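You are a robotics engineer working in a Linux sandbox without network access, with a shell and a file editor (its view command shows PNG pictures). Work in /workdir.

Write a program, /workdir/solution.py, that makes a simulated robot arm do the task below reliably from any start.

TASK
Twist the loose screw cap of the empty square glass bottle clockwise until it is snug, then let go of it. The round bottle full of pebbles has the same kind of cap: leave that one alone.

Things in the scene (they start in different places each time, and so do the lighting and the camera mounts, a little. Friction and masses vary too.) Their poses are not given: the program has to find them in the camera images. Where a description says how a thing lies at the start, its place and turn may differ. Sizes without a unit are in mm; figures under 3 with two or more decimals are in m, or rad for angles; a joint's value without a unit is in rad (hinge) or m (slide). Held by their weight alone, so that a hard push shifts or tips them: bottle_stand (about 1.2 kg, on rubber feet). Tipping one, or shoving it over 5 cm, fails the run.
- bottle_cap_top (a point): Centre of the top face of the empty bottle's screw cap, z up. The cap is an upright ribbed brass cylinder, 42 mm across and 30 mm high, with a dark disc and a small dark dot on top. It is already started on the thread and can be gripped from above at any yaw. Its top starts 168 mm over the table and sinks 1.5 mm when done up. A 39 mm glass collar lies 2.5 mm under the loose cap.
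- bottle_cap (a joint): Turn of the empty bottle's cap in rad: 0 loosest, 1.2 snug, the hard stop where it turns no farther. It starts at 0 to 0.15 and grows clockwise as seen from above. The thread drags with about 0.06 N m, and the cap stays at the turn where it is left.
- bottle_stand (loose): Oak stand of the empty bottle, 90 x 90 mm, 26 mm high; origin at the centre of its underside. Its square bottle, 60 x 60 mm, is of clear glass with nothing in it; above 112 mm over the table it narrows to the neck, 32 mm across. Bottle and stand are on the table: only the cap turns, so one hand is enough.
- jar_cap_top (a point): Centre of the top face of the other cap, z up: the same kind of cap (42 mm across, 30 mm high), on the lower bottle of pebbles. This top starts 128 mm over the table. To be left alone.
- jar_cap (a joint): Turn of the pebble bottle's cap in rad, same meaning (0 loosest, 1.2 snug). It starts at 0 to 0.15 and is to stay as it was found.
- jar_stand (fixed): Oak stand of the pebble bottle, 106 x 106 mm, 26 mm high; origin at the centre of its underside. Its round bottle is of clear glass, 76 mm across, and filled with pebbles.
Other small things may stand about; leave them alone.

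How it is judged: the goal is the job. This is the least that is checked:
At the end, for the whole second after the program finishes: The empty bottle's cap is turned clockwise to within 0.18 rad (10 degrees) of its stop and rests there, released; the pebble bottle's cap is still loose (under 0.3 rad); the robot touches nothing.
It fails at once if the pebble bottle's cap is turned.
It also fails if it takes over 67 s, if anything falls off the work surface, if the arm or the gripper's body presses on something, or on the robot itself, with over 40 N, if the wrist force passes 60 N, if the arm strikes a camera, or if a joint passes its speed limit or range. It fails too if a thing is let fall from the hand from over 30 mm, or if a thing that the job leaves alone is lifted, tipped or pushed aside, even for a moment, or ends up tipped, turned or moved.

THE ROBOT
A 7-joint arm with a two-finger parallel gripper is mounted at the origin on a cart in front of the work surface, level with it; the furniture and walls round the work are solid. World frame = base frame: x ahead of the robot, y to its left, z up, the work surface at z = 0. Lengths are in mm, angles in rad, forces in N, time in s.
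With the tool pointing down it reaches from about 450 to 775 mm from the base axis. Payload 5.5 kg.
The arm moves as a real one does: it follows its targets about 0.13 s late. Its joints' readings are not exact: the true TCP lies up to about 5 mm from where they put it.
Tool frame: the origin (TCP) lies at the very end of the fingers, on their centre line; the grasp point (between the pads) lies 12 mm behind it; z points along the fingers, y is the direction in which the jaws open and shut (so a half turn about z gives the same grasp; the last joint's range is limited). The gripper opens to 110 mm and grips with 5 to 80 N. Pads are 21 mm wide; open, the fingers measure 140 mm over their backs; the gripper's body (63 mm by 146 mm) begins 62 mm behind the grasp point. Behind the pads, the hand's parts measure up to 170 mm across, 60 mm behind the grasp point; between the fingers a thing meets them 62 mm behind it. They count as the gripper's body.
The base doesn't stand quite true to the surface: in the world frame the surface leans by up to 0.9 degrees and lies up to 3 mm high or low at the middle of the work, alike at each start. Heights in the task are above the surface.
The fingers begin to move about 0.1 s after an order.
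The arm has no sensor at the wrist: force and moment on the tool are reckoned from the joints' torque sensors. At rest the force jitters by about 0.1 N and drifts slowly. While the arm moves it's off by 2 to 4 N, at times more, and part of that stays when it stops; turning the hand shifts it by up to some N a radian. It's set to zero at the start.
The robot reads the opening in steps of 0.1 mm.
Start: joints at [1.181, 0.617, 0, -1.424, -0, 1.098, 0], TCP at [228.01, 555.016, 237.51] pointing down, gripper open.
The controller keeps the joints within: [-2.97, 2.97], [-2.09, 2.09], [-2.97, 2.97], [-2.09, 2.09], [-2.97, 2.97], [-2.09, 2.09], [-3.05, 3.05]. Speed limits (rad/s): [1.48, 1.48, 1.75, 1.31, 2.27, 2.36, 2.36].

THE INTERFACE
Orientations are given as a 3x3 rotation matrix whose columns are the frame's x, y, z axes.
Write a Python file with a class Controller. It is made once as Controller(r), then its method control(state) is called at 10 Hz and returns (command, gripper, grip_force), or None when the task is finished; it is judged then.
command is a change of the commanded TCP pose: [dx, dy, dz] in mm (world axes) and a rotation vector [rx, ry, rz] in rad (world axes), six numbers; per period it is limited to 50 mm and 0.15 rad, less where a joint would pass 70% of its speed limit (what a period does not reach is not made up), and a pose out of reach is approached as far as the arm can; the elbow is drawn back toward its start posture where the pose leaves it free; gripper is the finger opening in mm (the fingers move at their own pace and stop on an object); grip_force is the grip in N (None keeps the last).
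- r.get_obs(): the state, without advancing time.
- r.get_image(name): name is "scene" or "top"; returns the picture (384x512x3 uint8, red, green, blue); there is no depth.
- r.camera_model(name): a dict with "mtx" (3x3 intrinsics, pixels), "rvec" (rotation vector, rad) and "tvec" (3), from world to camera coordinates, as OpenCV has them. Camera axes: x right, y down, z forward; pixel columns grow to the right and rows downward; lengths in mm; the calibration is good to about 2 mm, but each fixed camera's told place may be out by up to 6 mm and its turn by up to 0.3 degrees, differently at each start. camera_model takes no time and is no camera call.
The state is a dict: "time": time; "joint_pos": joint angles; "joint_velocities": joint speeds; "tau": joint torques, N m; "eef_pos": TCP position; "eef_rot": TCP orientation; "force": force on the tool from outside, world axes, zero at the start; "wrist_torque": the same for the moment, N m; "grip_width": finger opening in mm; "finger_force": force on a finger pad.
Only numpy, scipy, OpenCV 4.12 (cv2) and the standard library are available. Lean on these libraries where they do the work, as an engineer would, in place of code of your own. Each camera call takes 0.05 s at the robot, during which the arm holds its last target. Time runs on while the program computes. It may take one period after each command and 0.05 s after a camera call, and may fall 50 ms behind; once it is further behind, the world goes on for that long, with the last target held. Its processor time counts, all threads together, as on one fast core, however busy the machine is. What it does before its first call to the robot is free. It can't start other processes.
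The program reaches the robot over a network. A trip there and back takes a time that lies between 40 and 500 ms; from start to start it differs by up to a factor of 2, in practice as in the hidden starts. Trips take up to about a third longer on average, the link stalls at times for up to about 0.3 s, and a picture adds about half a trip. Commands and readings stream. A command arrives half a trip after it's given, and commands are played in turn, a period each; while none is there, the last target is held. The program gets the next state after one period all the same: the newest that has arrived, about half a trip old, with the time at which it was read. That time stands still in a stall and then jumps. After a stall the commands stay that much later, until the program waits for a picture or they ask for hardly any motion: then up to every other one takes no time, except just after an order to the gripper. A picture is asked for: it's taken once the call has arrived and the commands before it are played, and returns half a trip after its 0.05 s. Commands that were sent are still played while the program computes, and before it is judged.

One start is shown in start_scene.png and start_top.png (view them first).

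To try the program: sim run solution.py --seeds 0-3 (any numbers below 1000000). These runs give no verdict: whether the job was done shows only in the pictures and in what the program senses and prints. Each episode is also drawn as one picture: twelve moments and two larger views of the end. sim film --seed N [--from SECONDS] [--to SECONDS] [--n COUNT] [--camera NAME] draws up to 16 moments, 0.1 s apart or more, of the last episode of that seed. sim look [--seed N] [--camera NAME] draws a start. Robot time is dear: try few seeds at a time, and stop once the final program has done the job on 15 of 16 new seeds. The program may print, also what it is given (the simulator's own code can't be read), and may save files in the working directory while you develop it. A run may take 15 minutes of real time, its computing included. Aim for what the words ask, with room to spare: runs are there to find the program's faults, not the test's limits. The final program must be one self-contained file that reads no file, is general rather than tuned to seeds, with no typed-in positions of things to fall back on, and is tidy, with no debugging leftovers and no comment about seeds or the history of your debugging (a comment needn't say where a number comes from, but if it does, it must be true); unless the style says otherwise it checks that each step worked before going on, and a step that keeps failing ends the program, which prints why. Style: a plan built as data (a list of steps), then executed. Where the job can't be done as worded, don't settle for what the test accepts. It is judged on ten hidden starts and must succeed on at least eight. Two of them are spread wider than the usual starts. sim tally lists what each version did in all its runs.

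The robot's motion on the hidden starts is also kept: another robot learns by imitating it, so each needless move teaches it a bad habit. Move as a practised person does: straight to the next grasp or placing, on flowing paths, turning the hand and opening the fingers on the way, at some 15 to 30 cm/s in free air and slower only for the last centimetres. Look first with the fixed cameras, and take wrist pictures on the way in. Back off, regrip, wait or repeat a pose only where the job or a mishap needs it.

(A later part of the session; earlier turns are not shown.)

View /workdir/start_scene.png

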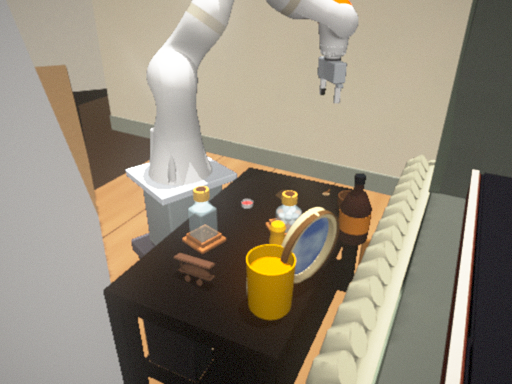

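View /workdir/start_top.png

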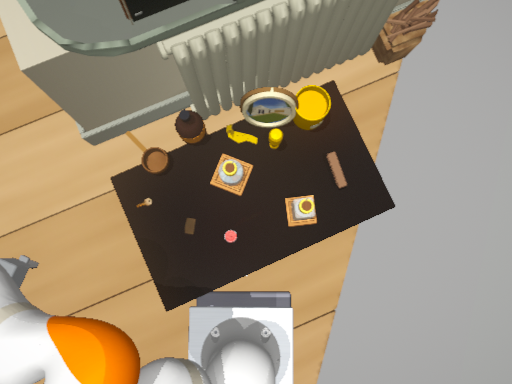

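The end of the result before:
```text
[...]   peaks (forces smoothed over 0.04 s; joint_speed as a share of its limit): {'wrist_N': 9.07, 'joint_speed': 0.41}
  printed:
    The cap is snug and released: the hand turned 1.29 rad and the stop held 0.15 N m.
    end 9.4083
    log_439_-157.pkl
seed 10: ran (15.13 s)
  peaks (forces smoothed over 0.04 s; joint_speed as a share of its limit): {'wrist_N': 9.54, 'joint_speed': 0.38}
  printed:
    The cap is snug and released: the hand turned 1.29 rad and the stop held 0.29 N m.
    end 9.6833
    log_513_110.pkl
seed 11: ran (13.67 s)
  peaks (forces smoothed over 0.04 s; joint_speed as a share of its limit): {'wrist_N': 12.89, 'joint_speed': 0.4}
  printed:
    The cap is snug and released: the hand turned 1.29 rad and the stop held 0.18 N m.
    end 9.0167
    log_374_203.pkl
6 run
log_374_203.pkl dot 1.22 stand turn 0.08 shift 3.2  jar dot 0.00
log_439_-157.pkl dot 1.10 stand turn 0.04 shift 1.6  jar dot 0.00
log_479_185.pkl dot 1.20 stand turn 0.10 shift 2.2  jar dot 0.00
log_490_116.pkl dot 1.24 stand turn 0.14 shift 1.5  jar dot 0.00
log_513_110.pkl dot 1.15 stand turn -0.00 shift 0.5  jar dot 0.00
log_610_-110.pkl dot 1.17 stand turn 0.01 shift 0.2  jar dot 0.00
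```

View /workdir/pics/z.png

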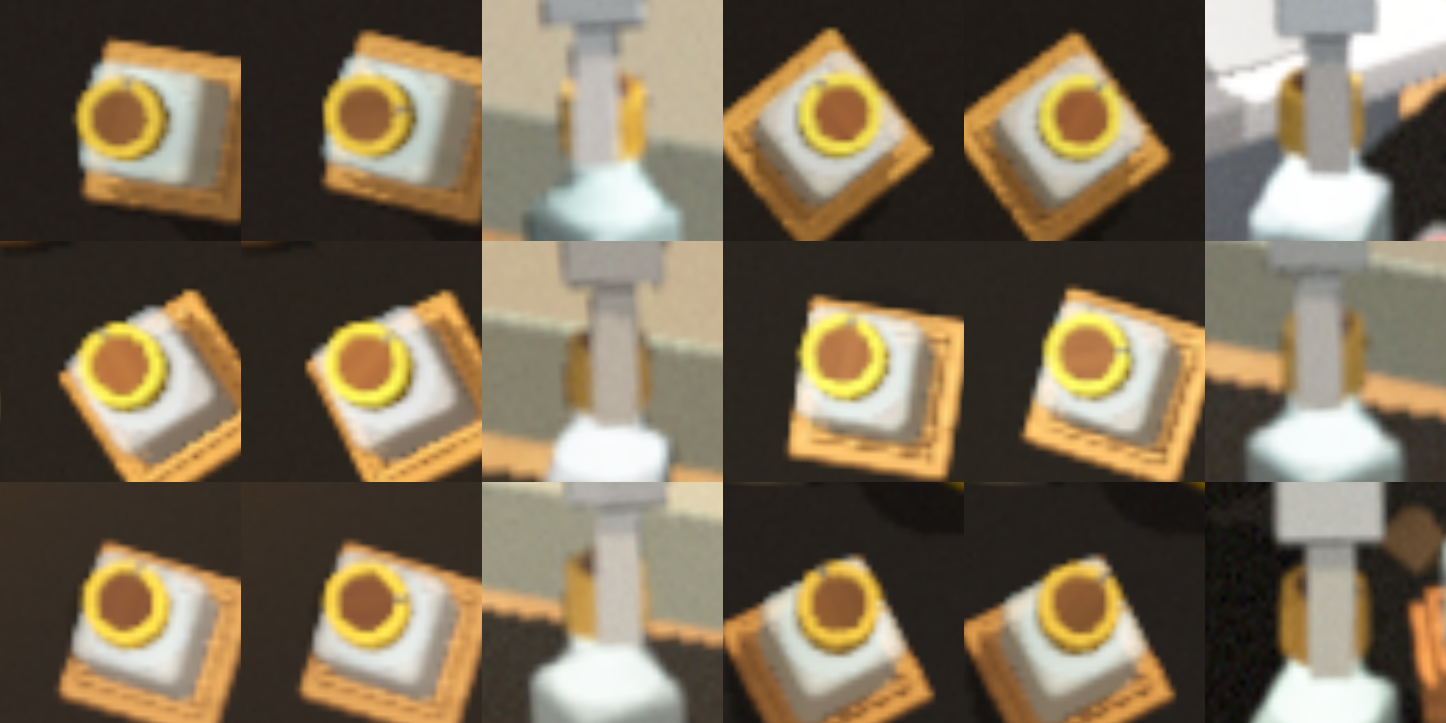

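```bash
cd /workdir; cat > show2.py <<'E'
import pickle,sys,numpy as np
np.set_printoptions(precision=2,suppress=True,linewidth=200,floatmode='fixed',sign=' ')
for f in sys.argv[1:]:
  log,pics=pickle.load(open(f,'rb'));print(f)
  tgt=log[0][1]['eef_pos'].copy();T=[]
  for ph,st,c in log[:-1]: tgt=tgt+c[0][:3];T.append(tgt)
  i0=next(i for i,l in enumerate(log) if l[1]['finger_force']>0);R0=log[i0][1]['eef_rot'];fin=T[-1]
  for i,(ph,st,c) in list(enumerate(log))[i0-2:-4]:
    R=st['eef_rot'];d=st['eef_pos']-fin;d[2]=st['eef_pos'][2]
    print(ph[:4],f"cw{c[1]:.1f} w{st['grip_width']:.1f} ff{st['finger_force']:.1f} yaw{np.arctan2(-R[0,1],R[1,1]):.2f}",R0.T@(d*[1,1,0]),f'{d[2]:.2f}',R0.T@st['force'],f"{st['wrist_torque'][2]:.2f} q3 {st['joint_pos'][2]:.2f}")
E
python3 show2.py log_374* log_439* log_490* log_513*
```

```text
log_374_203.pkl
grip cw47.4 w54.0 ff0.0 yaw0.78 [-0.01  5.16 -0.00] 145.01 [ 0.85 -0.66 -1.50] 0.02 q3 -0.14
grip cw46.0 w53.1 ff0.0 yaw0.78 [-0.01  5.16 -0.00] 145.00 [ 0.72 -0.64 -1.36] 0.03 q3 -0.14
grip cw44.6 w51.5 ff1.0 yaw0.78 [-0.01  5.15 -0.00] 145.00 [ 1.31 -2.48 -2.39] 0.03 q3 -0.14
grip cw44.6 w50.4 ff2.1 yaw0.78 [-0.07  4.96 -0.00] 145.05 [ 1.45 -5.55 -2.95] 0.03 q3 -0.14
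grip cw44.6 w48.6 ff3.3 yaw0.78 [-0.14  4.79 -0.00] 145.12 [ 1.46 -8.24 -7.88] 0.01 q3 -0.14
grip cw44.6 w47.5 ff4.5 yaw0.78 [-0.22  4.70 -0.00] 145.18 [  1.59 -10.27  -9.39] 0.01 q3 -0.14
grip cw36.0 w46.3 ff4.1 yaw0.78 [-0.27  4.63 -0.00] 145.22 [  1.24 -10.04  -9.56] 0.05 q3 -0.14
grip cw36.0 w44.8 ff4.3 yaw0.78 [-0.29  4.33 -0.00] 145.25 [ 0.35 -8.97 -9.66] -0.00 q3 -0.14
grip cw36.0 w44.7 ff2.8 yaw0.78 [-0.20  3.53 -0.00] 145.18 [-0.27 -6.30 -4.67] 0.03 q3 -0.14
grip cw36.0 w44.6 ff0.0 yaw0.78 [-0.10  1.58 -0.00] 145.04 [ 1.21  0.38 -0.52] -0.06 q3 -0.14
grip cw36.0 w44.0 ff0.0 yaw0.78 [-0.01  0.49 -0.00] 145.01 [ 1.86  0.65 -1.27] -0.07 q3 -0.14
twis cw36.0 w41.8 ff6.0 yaw0.78 [ 0.00  0.28 -0.00] 145.01 [ 1.78  3.74 -2.83] -0.04 q3 -0.14
twis cw36.0 w41.8 ff6.0 yaw0.78 [ 0.01  0.19 -0.00] 145.02 [ 1.81  3.90 -2.68] -0.05 q3 -0.14
twis cw36.0 w41.8 ff6.0 yaw0.78 [ 0.01  0.19 -0.00] 145.02 [ 2.02  3.96 -2.93] -0.05 q3 -0.14
twis cw36.0 w41.8 ff6.0 yaw0.78 [ 0.01  0.19 -0.00] 145.02 [ 2.02  4.14 -2.86] -0.05 q3 -0.14
twis cw36.0 w41.8 ff6.0 yaw0.78 [-0.01  0.22 -0.00] 145.01 [ 2.21  3.77 -3.91] 0.06 q3 -0.14
twis cw36.0 w41.8 ff6.0 yaw0.74 [ 0.00  0.22 -0.00] 144.97 [ 0.75  4.13 -4.15] 0.09 q3 -0.15
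twis cw36.0 w41.8 ff6.0 yaw0.68 [ 0.01  0.24 -0.00] 144.90 [ 1.72  4.60 -3.22] 0.11 q3 -0.16
twis cw36.0 w41.8 ff6.0 yaw0.61 [ 0.00  0.28 -0.00] 144.81 [-0.68  6.37 -6.96] 0.07 q3 -0.18
twis cw36.0 w41.8 ff6.0 yaw0.51 [-0.04  0.32 -0.00] 144.70 [-0.12  8.22 -6.66] -0.01 q3 -0.20
twis cw36.0 w41.8 ff6.0 yaw0.41 [-0.03  0.31 -0.00] 144.58 [ 2.82  8.13 -5.39] -0.02 q3 -0.22
twis cw36.0 w41.8 ff6.0 yaw0.33 [-0.06  0.33 -0.00] 144.48 [-0.55  8.36 -5.06] -0.09 q3 -0.24
twis cw36.0 w41.8 ff6.0 yaw0.21 [-0.09  0.30 -0.00] 144.33 [ 0.17  7.45 -4.83] 0.03 q3 -0.26
twis cw36.0 w41.8 ff6.0 yaw0.12 [-0.12  0.31  0.00] 144.23 [-1.26  7.15 -8.17] 0.04 q3 -0.28
twis cw36.0 w41.8 ff6.0 yaw0.02 [-0.15  0.32  0.00] 144.13 [-1.64  9.35 -8.13] -0.03 q3 -0.30
twis cw36.0 w41.8 ff6.0 yaw-0.08 [-0.20  0.34  0.00] 144.04 [-1.60  9.19 -9.01] -0.02 q3 -0.32
twis cw36.0 w41.8 ff6.0 yaw-0.15 [-0.22  0.35  0.00] 143.96 [-0.76  8.35 -6.55] 0.04 q3 -0.34
twis cw36.0 w41.8 ff6.0 yaw-0.20 [-0.25  0.34  0.00] 143.92 [-3.14 10.40 -6.92] -0.11 q3 -0.34
twis cw36.0 w41.8 ff6.0 yaw-0.23 [-0.27  0.33  0.00] 143.88 [-3.16  8.85 -8.74] -0.03 q3 -0.34
twis cw36.0 w41.8 ff6.0 yaw-0.26 [-0.28  0.35  0.00] 143.86 [ -0.81   9.72 -11.03] 0.02 q3 -0.34
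twis cw36.0 w41.8 ff6.0 yaw-0.30 [-0.27  0.32  0.00] 143.83 [-1.15  9.40 -9.45] 0.03 q3 -0.35
twis cw36.0 w41.8 ff6.0 yaw-0.33 [-0.29  0.32  0.00] 143.79 [ -1.15  10.30 -10.05] 0.01 q3 -0.35
twis cw36.0 w41.8 ff6.0 yaw-0.35 [-0.35  0.18  0.00] 143.74 [-3.53  4.97 -6.15] 0.09 q3 -0.36
twis cw36.0 w41.8 ff6.0 yaw-0.38 [-0.26  0.01  0.00] 143.62 [-1.32  2.04 -2.67] 0.21 q3 -0.36
twis cw36.0 w41.8 ff6.0 yaw-0.42 [-0.13  0.08  0.00] 143.56 [-0.33  3.05 -1.56] 0.23 q3 -0.35
twis cw36.0 w41.8 ff6.0 yaw-0.44 [-0.07  0.11  0.00] 143.54 [ 0.20  2.20 -2.17] 0.29 q3 -0.35
twis cw36.0 w41.8 ff6.0 yaw-0.47 [-0.05  0.10  0.00] 143.53 [-0.55  3.69 -2.52] 0.15 q3 -0.35
twis cw36.0 w41.8 ff6.0 yaw-0.50 [-0.05  0.05  0.00] 143.52 [ 0.04 -0.16  0.20] 0.31 q3 -0.34
let_ cw78.0 w41.8 ff6.0 yaw-0.50 [-0.04 -0.01  0.00] 143.53 [-0.67  1.14 -0.57] 0.22 q3 -0.34
let_ cw78.0 w41.8 ff6.0 yaw-0.51 [-0.04  0.02  0.00] 143.52 [-0.19  1.79 -0.64] 0.18 q3 -0.34
let_ cw78.0 w41.8 ff6.0 yaw-0.51 [-0.04  0.02  0.00] 143.52 [-0.52  1.52 -0.92] 0.17 q3 -0.34
let_ cw78.0 w43.4 ff0.0 yaw-0.51 [-0.04  0.01  0.00] 143.52 [-0.04  0.78 -0.19] -0.03 q3 -0.34
lift cw78.0 w66.6 ff0.0 yaw-0.51 [-0.01  0.00  0.00] 143.51 [ 0.25  0.55 -0.52] -0.00 q3 -0.34
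lift cw78.0 w76.4 ff0.0 yaw-0.51 [-0.00  0.00  0.00] 143.50 [ 0.27  0.42 -0.48] 0.00 q3 -0.34
lift cw78.0 w77.9 ff0.0 yaw-0.51 [-0.01 -0.00  0.00] 143.51 [ 0.38  0.48 -0.43] 0.00 q3 -0.34
lift cw78.0 w78.0 ff0.0 yaw-0.51 [ 0.05  0.05 -0.00] 144.52 [ 0.11  2.06  0.02] -0.06 q3 -0.34
log_439_-157.pkl
grip cw48.8 w53.2 ff0.0 yaw1.01 [ 0.01 -4.59 -0.00] 145.00 [ 1.60 -0.25 -0.13] -0.13 q3 -0.22
grip cw47.4 w51.8 ff0.0 yaw1.01 [ 0.00 -4.59 -0.00] 145.00 [ 1.60 -0.42 -0.27] -0.13 q3 -0.22
grip cw47.4 w50.5 ff1.5 yaw1.01 [ 0.01 -4.38 -0.00] 144.96 [ 2.36  2.87 -1.77] -0.17 q3 -0.22
grip cw47.4 w49.1 ff2.7 yaw1.01 [-0.00 -4.20 -0.00] 144.96 [ 2.01  4.48 -4.88] -0.18 q3 -0.22
grip cw47.4 w47.7 ff3.1 yaw1.01 [ 0.03 -4.00 -0.00] 144.98 [ 3.51  4.84 -5.91] -0.24 q3 -0.21
grip cw36.0 w47.5 ff1.8 yaw1.01 [ 0.02 -3.17 -0.00] 144.95 [ 1.57  4.40 -1.11] -0.04 q3 -0.21
grip cw36.0 w47.4 ff0.0 yaw1.01 [ 0.00 -1.81 -0.00] 144.98 [ 0.72 -1.97  2.21] -0.20 q3 -0.21
grip cw36.0 w47.4 ff0.0 yaw1.01 [ 0.00 -0.63 -0.00] 144.99 [ 1.76 -0.98  2.37] -0.20 q3 -0.21
twis cw36.0 w41.8 ff6.0 yaw1.01 [ 0.00  0.00  0.00] 144.99 [ 1.83  0.76  1.37] -0.18 q3 -0.20
twis cw36.0 w41.8 ff6.0 yaw1.01 [-0.00  0.03  0.00] 145.00 [ 1.29  0.51  1.65] -0.13 q3 -0.20
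twis cw36.0 w41.8 ff6.0 yaw1.00 [-0.00  0.04  0.00] 145.00 [ 1.05  0.34  0.83] -0.06 q3 -0.20
twis cw36.0 w41.8 ff6.0 yaw0.98 [-0.00  0.06  0.00] 144.97 [-0.31 -0.86  1.61] -0.04 q3 -0.20
twis cw36.0 w41.8 ff6.0 yaw0.93 [ 0.01  0.05  0.00] 144.91 [ 4.15 -0.46  0.73] -0.32 q3 -0.21
twis cw36.0 w41.8 ff6.0 yaw0.86 [ 0.01  0.03  0.00] 144.82 [ 2.05  0.21 -1.20] -0.11 q3 -0.23
twis cw36.0 w41.8 ff6.0 yaw0.76 [ 0.02  0.01  0.00] 144.70 [ 0.27  0.57 -1.40] 0.08 q3 -0.25
twis cw36.0 w41.8 ff6.0 yaw0.66 [ 0.02 -0.02 -0.00] 144.58 [ 2.84 -0.48 -0.29] -0.14 q3 -0.28
twis cw36.0 w41.8 ff6.0 yaw0.56 [ 0.04 -0.05 -0.00] 144.46 [ 4.23  1.04  1.37] -0.18 q3 -0.29
twis cw36.0 w41.8 ff6.0 yaw0.46 [ 0.06 -0.08 -0.00] 144.34 [ 4.08  0.63 -1.58] -0.17 q3 -0.31
twis cw36.0 w41.8 ff6.0 yaw0.36 [ 0.07 -0.11 -0.00] 144.23 [ 3.81 -1.76 -1.24] -0.15 q3 -0.32
twis cw36.0 w41.8 ff6.0 yaw0.26 [ 0.10 -0.12 -0.00] 144.10 [ 6.32  0.84  0.11] -0.33 q3 -0.34
twis cw36.0 w41.8 ff6.0 yaw0.16 [ 0.13 -0.15 -0.00] 143.99 [ 6.69 -0.22  0.85] -0.34 q3 -0.35
twis cw36.0 w41.8 ff6.0 yaw0.09 [ 0.14 -0.17 -0.00] 143.90 [ 7.08 -0.05  1.27] -0.35 q3 -0.37
twis cw36.0 w41.8 ff6.0 yaw0.03 [ 0.16 -0.18 -0.00] 143.84 [ 5.35 -1.02 -0.33] -0.17 q3 -0.37
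twis cw36.0 w41.8 ff6.0 yaw-0.00 [ 0.16 -0.19 -0.00] 143.80 [ 5.55  0.09 -0.45] -0.18 q3 -0.38
twis cw36.0 w41.8 ff6.0 yaw-0.03 [ 0.16 -0.20 -0.00] 143.76 [ 6.73 -0.45 -1.44] -0.27 q3 -0.38
twis cw36.0 w41.8 ff6.0 yaw-0.06 [ 0.19 -0.20 -0.00] 143.72 [ 7.18 -0.91 -0.54] -0.31 q3 -0.37
twis cw36.0 w41.8 ff6.0 yaw-0.09 [ 0.19 -0.20 -0.00] 143.69 [ 5.18 -1.19 -1.55] -0.11 q3 -0.37
twis cw36.0 w41.8 ff6.0 yaw-0.12 [ 0.27 -0.22 -0.00] 143.66 [ 6.64  0.54  0.79] -0.27 q3 -0.37
twis cw36.0 w41.8 ff6.0 yaw-0.15 [ 0.15 -0.30 -0.00] 143.67 [ 5.98 -2.10 -1.69] -0.13 q3 -0.37
twis cw36.0 w41.8 ff6.0 yaw-0.18 [ 0.08 -0.48 -0.00] 143.70 [ 6.59 -3.13  0.09] -0.22 q3 -0.37
twis cw36.0 w41.8 ff6.0 yaw-0.21 [ 0.08 -0.42 -0.00] 143.66 [ 5.97 -2.77 -1.85] -0.17 q3 -0.38
twis cw36.0 w41.8 ff6.0 yaw-0.24 [ 0.08 -0.37 -0.00] 143.62 [ 5.86  0.01 -0.83] -0.21 q3 -0.38
twis cw36.0 w41.8 ff6.0 yaw-0.27 [ 0.10 -0.31 -0.00] 143.60 [ 7.48 -0.51  1.26] -0.26 q3 -0.37
let_ cw78.0 w41.8 ff6.0 yaw-0.28 [ 0.10 -0.30 -0.00] 143.60 [ 6.58 -0.56  0.26] -0.25 q3 -0.36
let_ cw78.0 w41.8 ff6.0 yaw-0.28 [ 0.10 -0.29 -0.00] 143.59 [ 6.75 -0.16  0.41] -0.23 q3 -0.35
let_ cw78.0 w41.8 ff6.0 yaw-0.28 [ 0.10 -0.30 -0.00] 143.60 [ 6.05  0.07  0.88] -0.24 q3 -0.34
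lift cw78.0 w61.7 ff0.0 yaw-0.28 [ 0.02 -0.03 -0.00] 143.51 [ 3.54  2.28  2.62] -0.39 q3 -0.34
lift cw78.0 w76.1 ff0.0 yaw-0.28 [ 0.00 -0.01 -0.00] 143.49 [ 3.40  1.92  2.39] -0.38 q3 -0.33
lift cw78.0 w77.8 ff0.0 yaw-0.28 [ 0.04  0.05  0.00] 144.10 [ 3.45  1.01  3.56] -0.34 q3 -0.33
lift cw78.0 w78.0 ff0.0 yaw-0.28 [-0.01  0.11  0.00] 147.97 [ 2.51  1.81  4.91] -0.29 q3 -0.33
log_490_116.pkl
grip cw48.8 w55.8 ff0.0 yaw0.78 [-0.00  5.56 -0.00] 145.00 [-3.45  0.24 -0.84] -0.10 q3 -0.10
grip cw47.4 w53.8 ff0.0 yaw0.78 [ 0.00  5.56 -0.00] 145.00 [-3.33  0.19 -1.01] -0.11 q3 -0.10
grip cw46.0 w52.4 ff0.3 yaw0.78 [-0.00  5.56 -0.00] 145.00 [-3.46 -0.14 -0.88] -0.11 q3 -0.10
grip cw46.0 w51.0 ff2.0 yaw0.78 [-0.04  5.37 -0.00] 145.05 [-3.04 -4.26 -2.55] -0.12 q3 -0.09
grip cw46.0 w49.7 ff2.7 yaw0.78 [-0.07  5.17 -0.00] 145.11 [-3.09 -6.24 -3.73] -0.16 q3 -0.09
grip cw46.0 w48.4 ff3.1 yaw0.78 [-0.11  5.09 -0.00] 145.16 [-2.28 -6.31 -5.44] -0.16 q3 -0.09
grip cw36.0 w47.4 ff3.7 yaw0.78 [-0.16  5.06 -0.00] 145.20 [-3.23 -7.23 -5.79] -0.15 q3 -0.08
grip cw36.0 w46.2 ff2.3 yaw0.78 [-0.20  4.59 -0.00] 145.21 [-4.48 -3.62 -3.10] -0.08 q3 -0.08
grip cw36.0 w46.1 ff0.0 yaw0.78 [-0.14  3.28 -0.00] 145.09 [-1.83 -0.23 -2.66] -0.11 q3 -0.08
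grip cw36.0 w46.1 ff0.0 yaw0.78 [-0.01  2.06 -0.00] 145.01 [-2.53  0.37 -0.10] -0.06 q3 -0.08
grip cw36.0 w43.1 ff4.2 yaw0.78 [ 0.01  0.40 -0.00] 145.00 [-4.86  6.39 -4.93] -0.06 q3 -0.07
twis cw36.0 w41.8 ff6.0 yaw0.78 [ 0.08  0.28 -0.00] 144.94 [-2.99  3.97 -0.32] -0.01 q3 -0.07
twis cw36.0 w41.8 ff6.0 yaw0.78 [ 0.07  0.24 -0.00] 144.94 [-2.90  4.40 -0.32] -0.01 q3 -0.07
twis cw36.0 w41.8 ff6.0 yaw0.78 [ 0.07  0.24 -0.00] 144.94 [-2.96  4.60 -0.21] 0.00 q3 -0.07
twis cw36.0 w41.8 ff6.0 yaw0.78 [ 0.07  0.23 -0.00] 144.94 [-3.25  4.34  0.00] -0.01 q3 -0.06
twis cw36.0 w41.8 ff6.0 yaw0.77 [ 0.05  0.26 -0.00] 144.93 [-2.29  4.19  0.14] 0.05 q3 -0.06
twis cw36.0 w41.8 ff6.0 yaw0.74 [ 0.07  0.24 -0.00] 144.89 [-2.96  3.32  1.22] -0.02 q3 -0.07
twis cw36.0 w41.8 ff6.0 yaw0.67 [ 0.07  0.27 -0.00] 144.80 [-3.60  5.17 -0.29] 0.03 q3 -0.08
twis cw36.0 w41.8 ff6.0 yaw0.59 [ 0.07  0.30 -0.00] 144.70 [-1.93  4.74 -1.54] 0.06 q3 -0.10
twis cw36.0 w41.8 ff6.0 yaw0.49 [ 0.05  0.33 -0.00] 144.59 [-1.39  6.66 -3.65] 0.16 q3 -0.12
twis cw36.0 w41.8 ff6.0 yaw0.39 [ 0.05  0.29 -0.00] 144.45 [-3.25  5.90 -0.70] 0.13 q3 -0.14
twis cw36.0 w41.8 ff6.0 yaw0.29 [ 0.02  0.30 -0.00] 144.33 [-3.95  6.47 -0.90] 0.21 q3 -0.16
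twis cw36.0 w41.8 ff6.0 yaw0.19 [ 0.01  0.29 -0.00] 144.22 [-6.35  5.05 -0.86] 0.14 q3 -0.18
twis cw36.0 w41.8 ff6.0 yaw0.09 [-0.02  0.27 -0.00] 144.09 [-5.07  6.28 -1.64] 0.25 q3 -0.20
twis cw36.0 w41.8 ff6.0 yaw-0.01 [-0.05  0.25 -0.00] 143.98 [-4.38  3.66 -0.25] 0.12 q3 -0.21
twis cw36.0 w41.8 ff6.0 yaw-0.10 [-0.07  0.26 -0.00] 143.89 [-4.82  3.24  0.49] 0.10 q3 -0.23
twis cw36.0 w41.8 ff6.0 yaw-0.16 [-0.08  0.27 -0.00] 143.83 [-6.29  5.36 -2.70] 0.24 q3 -0.24
twis cw36.0 w41.8 ff6.0 yaw-0.20 [-0.09  0.27 -0.00] 143.78 [-7.02  5.12 -1.19] 0.26 q3 -0.24
twis cw36.0 w41.8 ff6.0 yaw-0.24 [-0.09  0.24 -0.00] 143.74 [-6.84  5.12 -3.18] 0.27 q3 -0.24
twis cw36.0 w41.8 ff6.0 yaw-0.27 [-0.10  0.23 -0.00] 143.70 [-8.28  5.64 -2.51] 0.35 q3 -0.24
twis cw36.0 w41.8 ff6.0 yaw-0.30 [-0.10  0.23 -0.00] 143.67 [-5.68  4.35 -0.64] 0.21 q3 -0.24
twis cw36.0 w41.8 ff6.0 yaw-0.33 [-0.11  0.23 -0.00] 143.64 [-6.47  5.92 -0.86] 0.32 q3 -0.24
twis cw36.0 w41.8 ff6.0 yaw-0.36 [-0.15  0.14 -0.00] 143.59 [-6.42  1.80  4.11] 0.33 q3 -0.24
twis cw36.0 w41.8 ff6.0 yaw-0.39 [-0.02  0.05 -0.00] 143.51 [-6.53  1.65  2.73] 0.47 q3 -0.24
twis cw36.0 w41.8 ff6.0 yaw-0.42 [-0.00  0.03 -0.00] 143.50 [-8.42  1.77  0.14] 0.57 q3 -0.23
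twis cw36.0 w41.8 ff6.0 yaw-0.45 [ 0.01  0.02 -0.00] 143.49 [-6.28  2.46  0.55] 0.54 q3 -0.23
twis cw36.0 w41.8 ff6.0 yaw-0.48 [ 0.01  0.02 -0.00] 143.49 [-6.60  1.95  0.34] 0.53 q3 -0.23
let_ cw78.0 w41.8 ff6.0 yaw-0.50 [-0.01  0.05 -0.00] 143.49 [-7.28  1.90  1.04] 0.53 q3 -0.23
let_ cw78.0 w41.8 ff6.0 yaw-0.51 [-0.00  0.04 -0.00] 143.48 [-8.53  2.62  0.47] 0.61 q3 -0.22
let_ cw78.0 w41.8 ff6.0 yaw-0.51 [-0.00  0.04 -0.00] 143.48 [-8.47  2.72  0.48] 0.62 q3 -0.22
let_ cw78.0 w41.8 ff6.0 yaw-0.51 [ 0.00  0.04 -0.00] 143.48 [-8.45  3.01  0.60] 0.62 q3 -0.21
let_ cw78.0 w46.7 ff0.0 yaw-0.51 [-0.00  0.03 -0.00] 143.49 [-7.85  2.51  0.34] 0.40 q3 -0.20
lift cw78.0 w71.2 ff0.0 yaw-0.51 [ 0.00 -0.00 -0.00] 143.49 [-7.51  2.11  0.10] 0.36 q3 -0.20
lift cw78.0 w77.3 ff0.0 yaw-0.51 [ 0.00 -0.00  0.00] 143.50 [-7.45  2.06  0.07] 0.36 q3 -0.19
lift cw78.0 w77.9 ff0.0 yaw-0.51 [ 0.00 -0.00 -0.00] 143.50 [-7.28  1.87  0.28] 0.36 q3 -0.18
lift cw78.0 w78.0 ff0.0 yaw-0.51 [ 0.01 -0.00 -0.00] 143.50 [-7.26  1.77  0.20] 0.34 q3 -0.18
lift cw78.0 w78.0 ff0.0 yaw-0.51 [ 0.06  0.05 -0.00] 145.29 [-5.80  0.55  1.36] 0.24 q3 -0.17
log_513_110.pkl
grip cw41.8 w47.6 ff0.0 yaw0.75 [ 0.00  2.05 -0.00] 145.00 [-0.84  0.25  0.41] -0.10 q3 -0.08
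grip cw40.4 w47.6 ff0.0 yaw0.75 [ 0.00  2.05 -0.00] 145.00 [-0.84  0.25  0.41] -0.10 q3 -0.08
grip cw40.4 w44.6 ff2.0 yaw0.75 [-0.05  1.74 -0.00] 145.09 [-1.03 -2.88 -0.09] -0.05 q3 -0.08
grip cw40.4 w44.6 ff2.0 yaw0.75 [-0.06  1.74 -0.00] 145.09 [-0.65 -2.95  0.09] -0.02 q3 -0.08
grip cw36.0 w43.5 ff2.8 yaw0.75 [-0.06  1.62 -0.00] 145.14 [ 0.48 -4.55 -2.31] -0.01 q3 -0.08
grip cw36.0 w42.1 ff3.5 yaw0.75 [-0.09  1.47 -0.00] 145.23 [ 0.76 -5.88 -4.71] -0.05 q3 -0.07
grip cw36.0 w41.8 ff6.0 yaw0.75 [-0.09  1.33 -0.00] 145.25 [ 0.22 -4.66 -4.49] -0.03 q3 -0.07
grip cw36.0 w41.8 ff6.0 yaw0.75 [-0.07  1.10 -0.00] 145.22 [ 0.99 -3.75 -2.91] 0.13 q3 -0.07
twis cw36.0 w41.8 ff6.0 yaw0.75 [-0.07  0.17 -0.00] 145.10 [ 0.87  0.40 -1.55] 0.42 q3 -0.07
twis cw36.0 w41.8 ff6.0 yaw0.75 [-0.06 -0.00  0.00] 145.07 [ 1.39  2.30 -2.90] 0.46 q3 -0.06
twis cw36.0 w41.8 ff6.0 yaw0.75 [-0.07 -0.02  0.00] 145.07 [ 1.08  2.43 -2.58] 0.43 q3 -0.06
twis cw36.0 w41.8 ff6.0 yaw0.75 [-0.07 -0.03  0.00] 145.07 [ 0.77  2.47 -2.46] 0.38 q3 -0.06
twis cw36.0 w41.8 ff6.0 yaw0.74 [-0.07 -0.04  0.00] 145.07 [ 0.83  2.19 -1.61] 0.50 q3 -0.06
twis cw36.0 w41.8 ff6.0 yaw0.72 [-0.08 -0.03  0.00] 145.05 [-0.55  1.52 -2.54] 0.21 q3 -0.06
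twis cw36.0 w41.8 ff6.0 yaw0.67 [-0.07 -0.03  0.00] 144.98 [-0.89  1.77 -2.64] 0.21 q3 -0.07
twis cw36.0 w41.8 ff6.0 yaw0.60 [-0.07 -0.03  0.00] 144.88 [-1.45  3.65 -3.38] 0.44 q3 -0.09
twis cw36.0 w41.8 ff6.0 yaw0.49 [-0.07 -0.04  0.00] 144.76 [-0.17  1.62 -4.07] 0.34 q3 -0.11
twis cw36.0 w41.8 ff6.0 yaw0.40 [-0.07 -0.05  0.00] 144.64 [-1.25  1.38 -3.62] 0.22 q3 -0.13
twis cw36.0 w41.8 ff6.0 yaw0.31 [-0.07 -0.06  0.00] 144.54 [ 0.69  1.98 -2.77] 0.51 q3 -0.14
twis cw36.0 w41.8 ff6.0 yaw0.20 [-0.07 -0.08  0.00] 144.39 [ 0.81  0.96 -3.29] 0.38 q3 -0.17
twis cw36.0 w41.8 ff6.0 yaw0.10 [-0.06 -0.09  0.00] 144.27 [-1.92  0.37 -3.01] 0.19 q3 -0.19
twis cw36.0 w41.8 ff6.0 yaw0.05 [-0.05 -0.10  0.00] 144.21 [ 0.24  0.71 -3.22] 0.35 q3 -0.19
twis cw36.0 w41.8 ff6.0 yaw-0.08 [-0.05 -0.11  0.00] 144.05 [-0.77 -0.52 -3.10] 0.15 q3 -0.22
twis cw36.0 w41.8 ff6.0 yaw-0.17 [-0.05 -0.12  0.00] 143.96 [-2.82 -0.56 -2.55] 0.19 q3 -0.23
twis cw36.0 w41.8 ff6.0 yaw-0.22 [-0.04 -0.12  0.00] 143.89 [ 0.76 -0.93 -6.05] 0.11 q3 -0.23
twis cw36.0 w41.8 ff6.0 yaw-0.26 [-0.05 -0.13  0.00] 143.85 [-0.81 -0.42 -4.51] 0.24 q3 -0.23
twis cw36.0 w41.8 ff6.0 yaw-0.29 [-0.02 -0.20  0.00] 143.81 [-1.72 -1.93 -4.63] 0.09 q3 -0.23
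twis cw36.0 w41.8 ff6.0 yaw-0.32 [-0.02 -0.19  0.00] 143.77 [ 1.13  0.44 -2.70] 0.59 q3 -0.23
twis cw36.0 w41.8 ff6.0 yaw-0.35 [-0.04 -0.24  0.00] 143.72 [-1.52 -4.09 -1.98] 0.19 q3 -0.23
twis cw36.0 w41.8 ff6.0 yaw-0.38 [-0.02 -0.20  0.00] 143.66 [-2.00 -2.30  0.14] 0.41 q3 -0.23
twis cw36.0 w41.8 ff6.0 yaw-0.41 [-0.01 -0.18  0.00] 143.61 [ 1.94 -1.52 -2.17] 0.35 q3 -0.23
twis cw36.0 w41.8 ff6.0 yaw-0.44 [ 0.00 -0.16  0.00] 143.57 [-0.11 -2.29 -1.39] 0.30 q3 -0.23
twis cw36.0 w41.8 ff6.0 yaw-0.47 [ 0.01 -0.15  0.00] 143.54 [-0.34 -1.32 -1.23] 0.47 q3 -0.23
twis cw36.0 w41.8 ff6.0 yaw-0.50 [ 0.03 -0.13  0.00] 143.52 [-1.97 -1.95 -1.17] 0.46 q3 -0.23
twis cw36.0 w41.8 ff6.0 yaw-0.53 [ 0.00 -0.07  0.00] 143.52 [-1.84 -1.49 -1.39] 0.42 q3 -0.23
let_ cw78.0 w41.8 ff6.0 yaw-0.54 [ 0.01 -0.07  0.00] 143.51 [-2.15 -1.83 -1.91] 0.34 q3 -0.22
let_ cw78.0 w41.8 ff6.0 yaw-0.54 [ 0.02 -0.06  0.00] 143.50 [-2.39 -0.94 -1.77] 0.51 q3 -0.22
let_ cw78.0 w41.8 ff6.0 yaw-0.54 [ 0.02 -0.06  0.00] 143.51 [-2.10 -0.81 -2.23] 0.50 q3 -0.21
let_ cw78.0 w41.8 ff6.0 yaw-0.54 [ 0.01 -0.06  0.00] 143.50 [-1.98 -0.67 -2.34] 0.51 q3 -0.20
let_ cw78.0 w41.8 ff6.0 yaw-0.54 [ 0.01 -0.06  0.00] 143.50 [-1.83 -0.65 -2.15] 0.52 q3 -0.19
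lift cw78.0 w64.3 ff0.0 yaw-0.54 [ 0.00 -0.01  0.00] 143.50 [-2.05  0.41 -2.18] 0.22 q3 -0.19
lift cw78.0 w76.4 ff0.0 yaw-0.54 [ 0.00 -0.00 -0.00] 143.50 [-2.00  0.38 -2.29] 0.21 q3 -0.18
lift cw78.0 w77.8 ff0.0 yaw-0.54 [ 0.00 -0.00 -0.00] 143.50 [-1.94 -0.10 -2.36] 0.16 q3 -0.18
lift cw78.0 w78.0 ff0.0 yaw-0.54 [ 0.00 -0.00 -0.00] 143.50 [-1.80  0.07 -2.06] 0.15 q3 -0.17
lift cw78.0 w78.0 ff0.0 yaw-0.54 [ 0.06  0.04 -0.00] 144.09 [-1.79  0.26  1.38] 0.20 q3 -0.16
```

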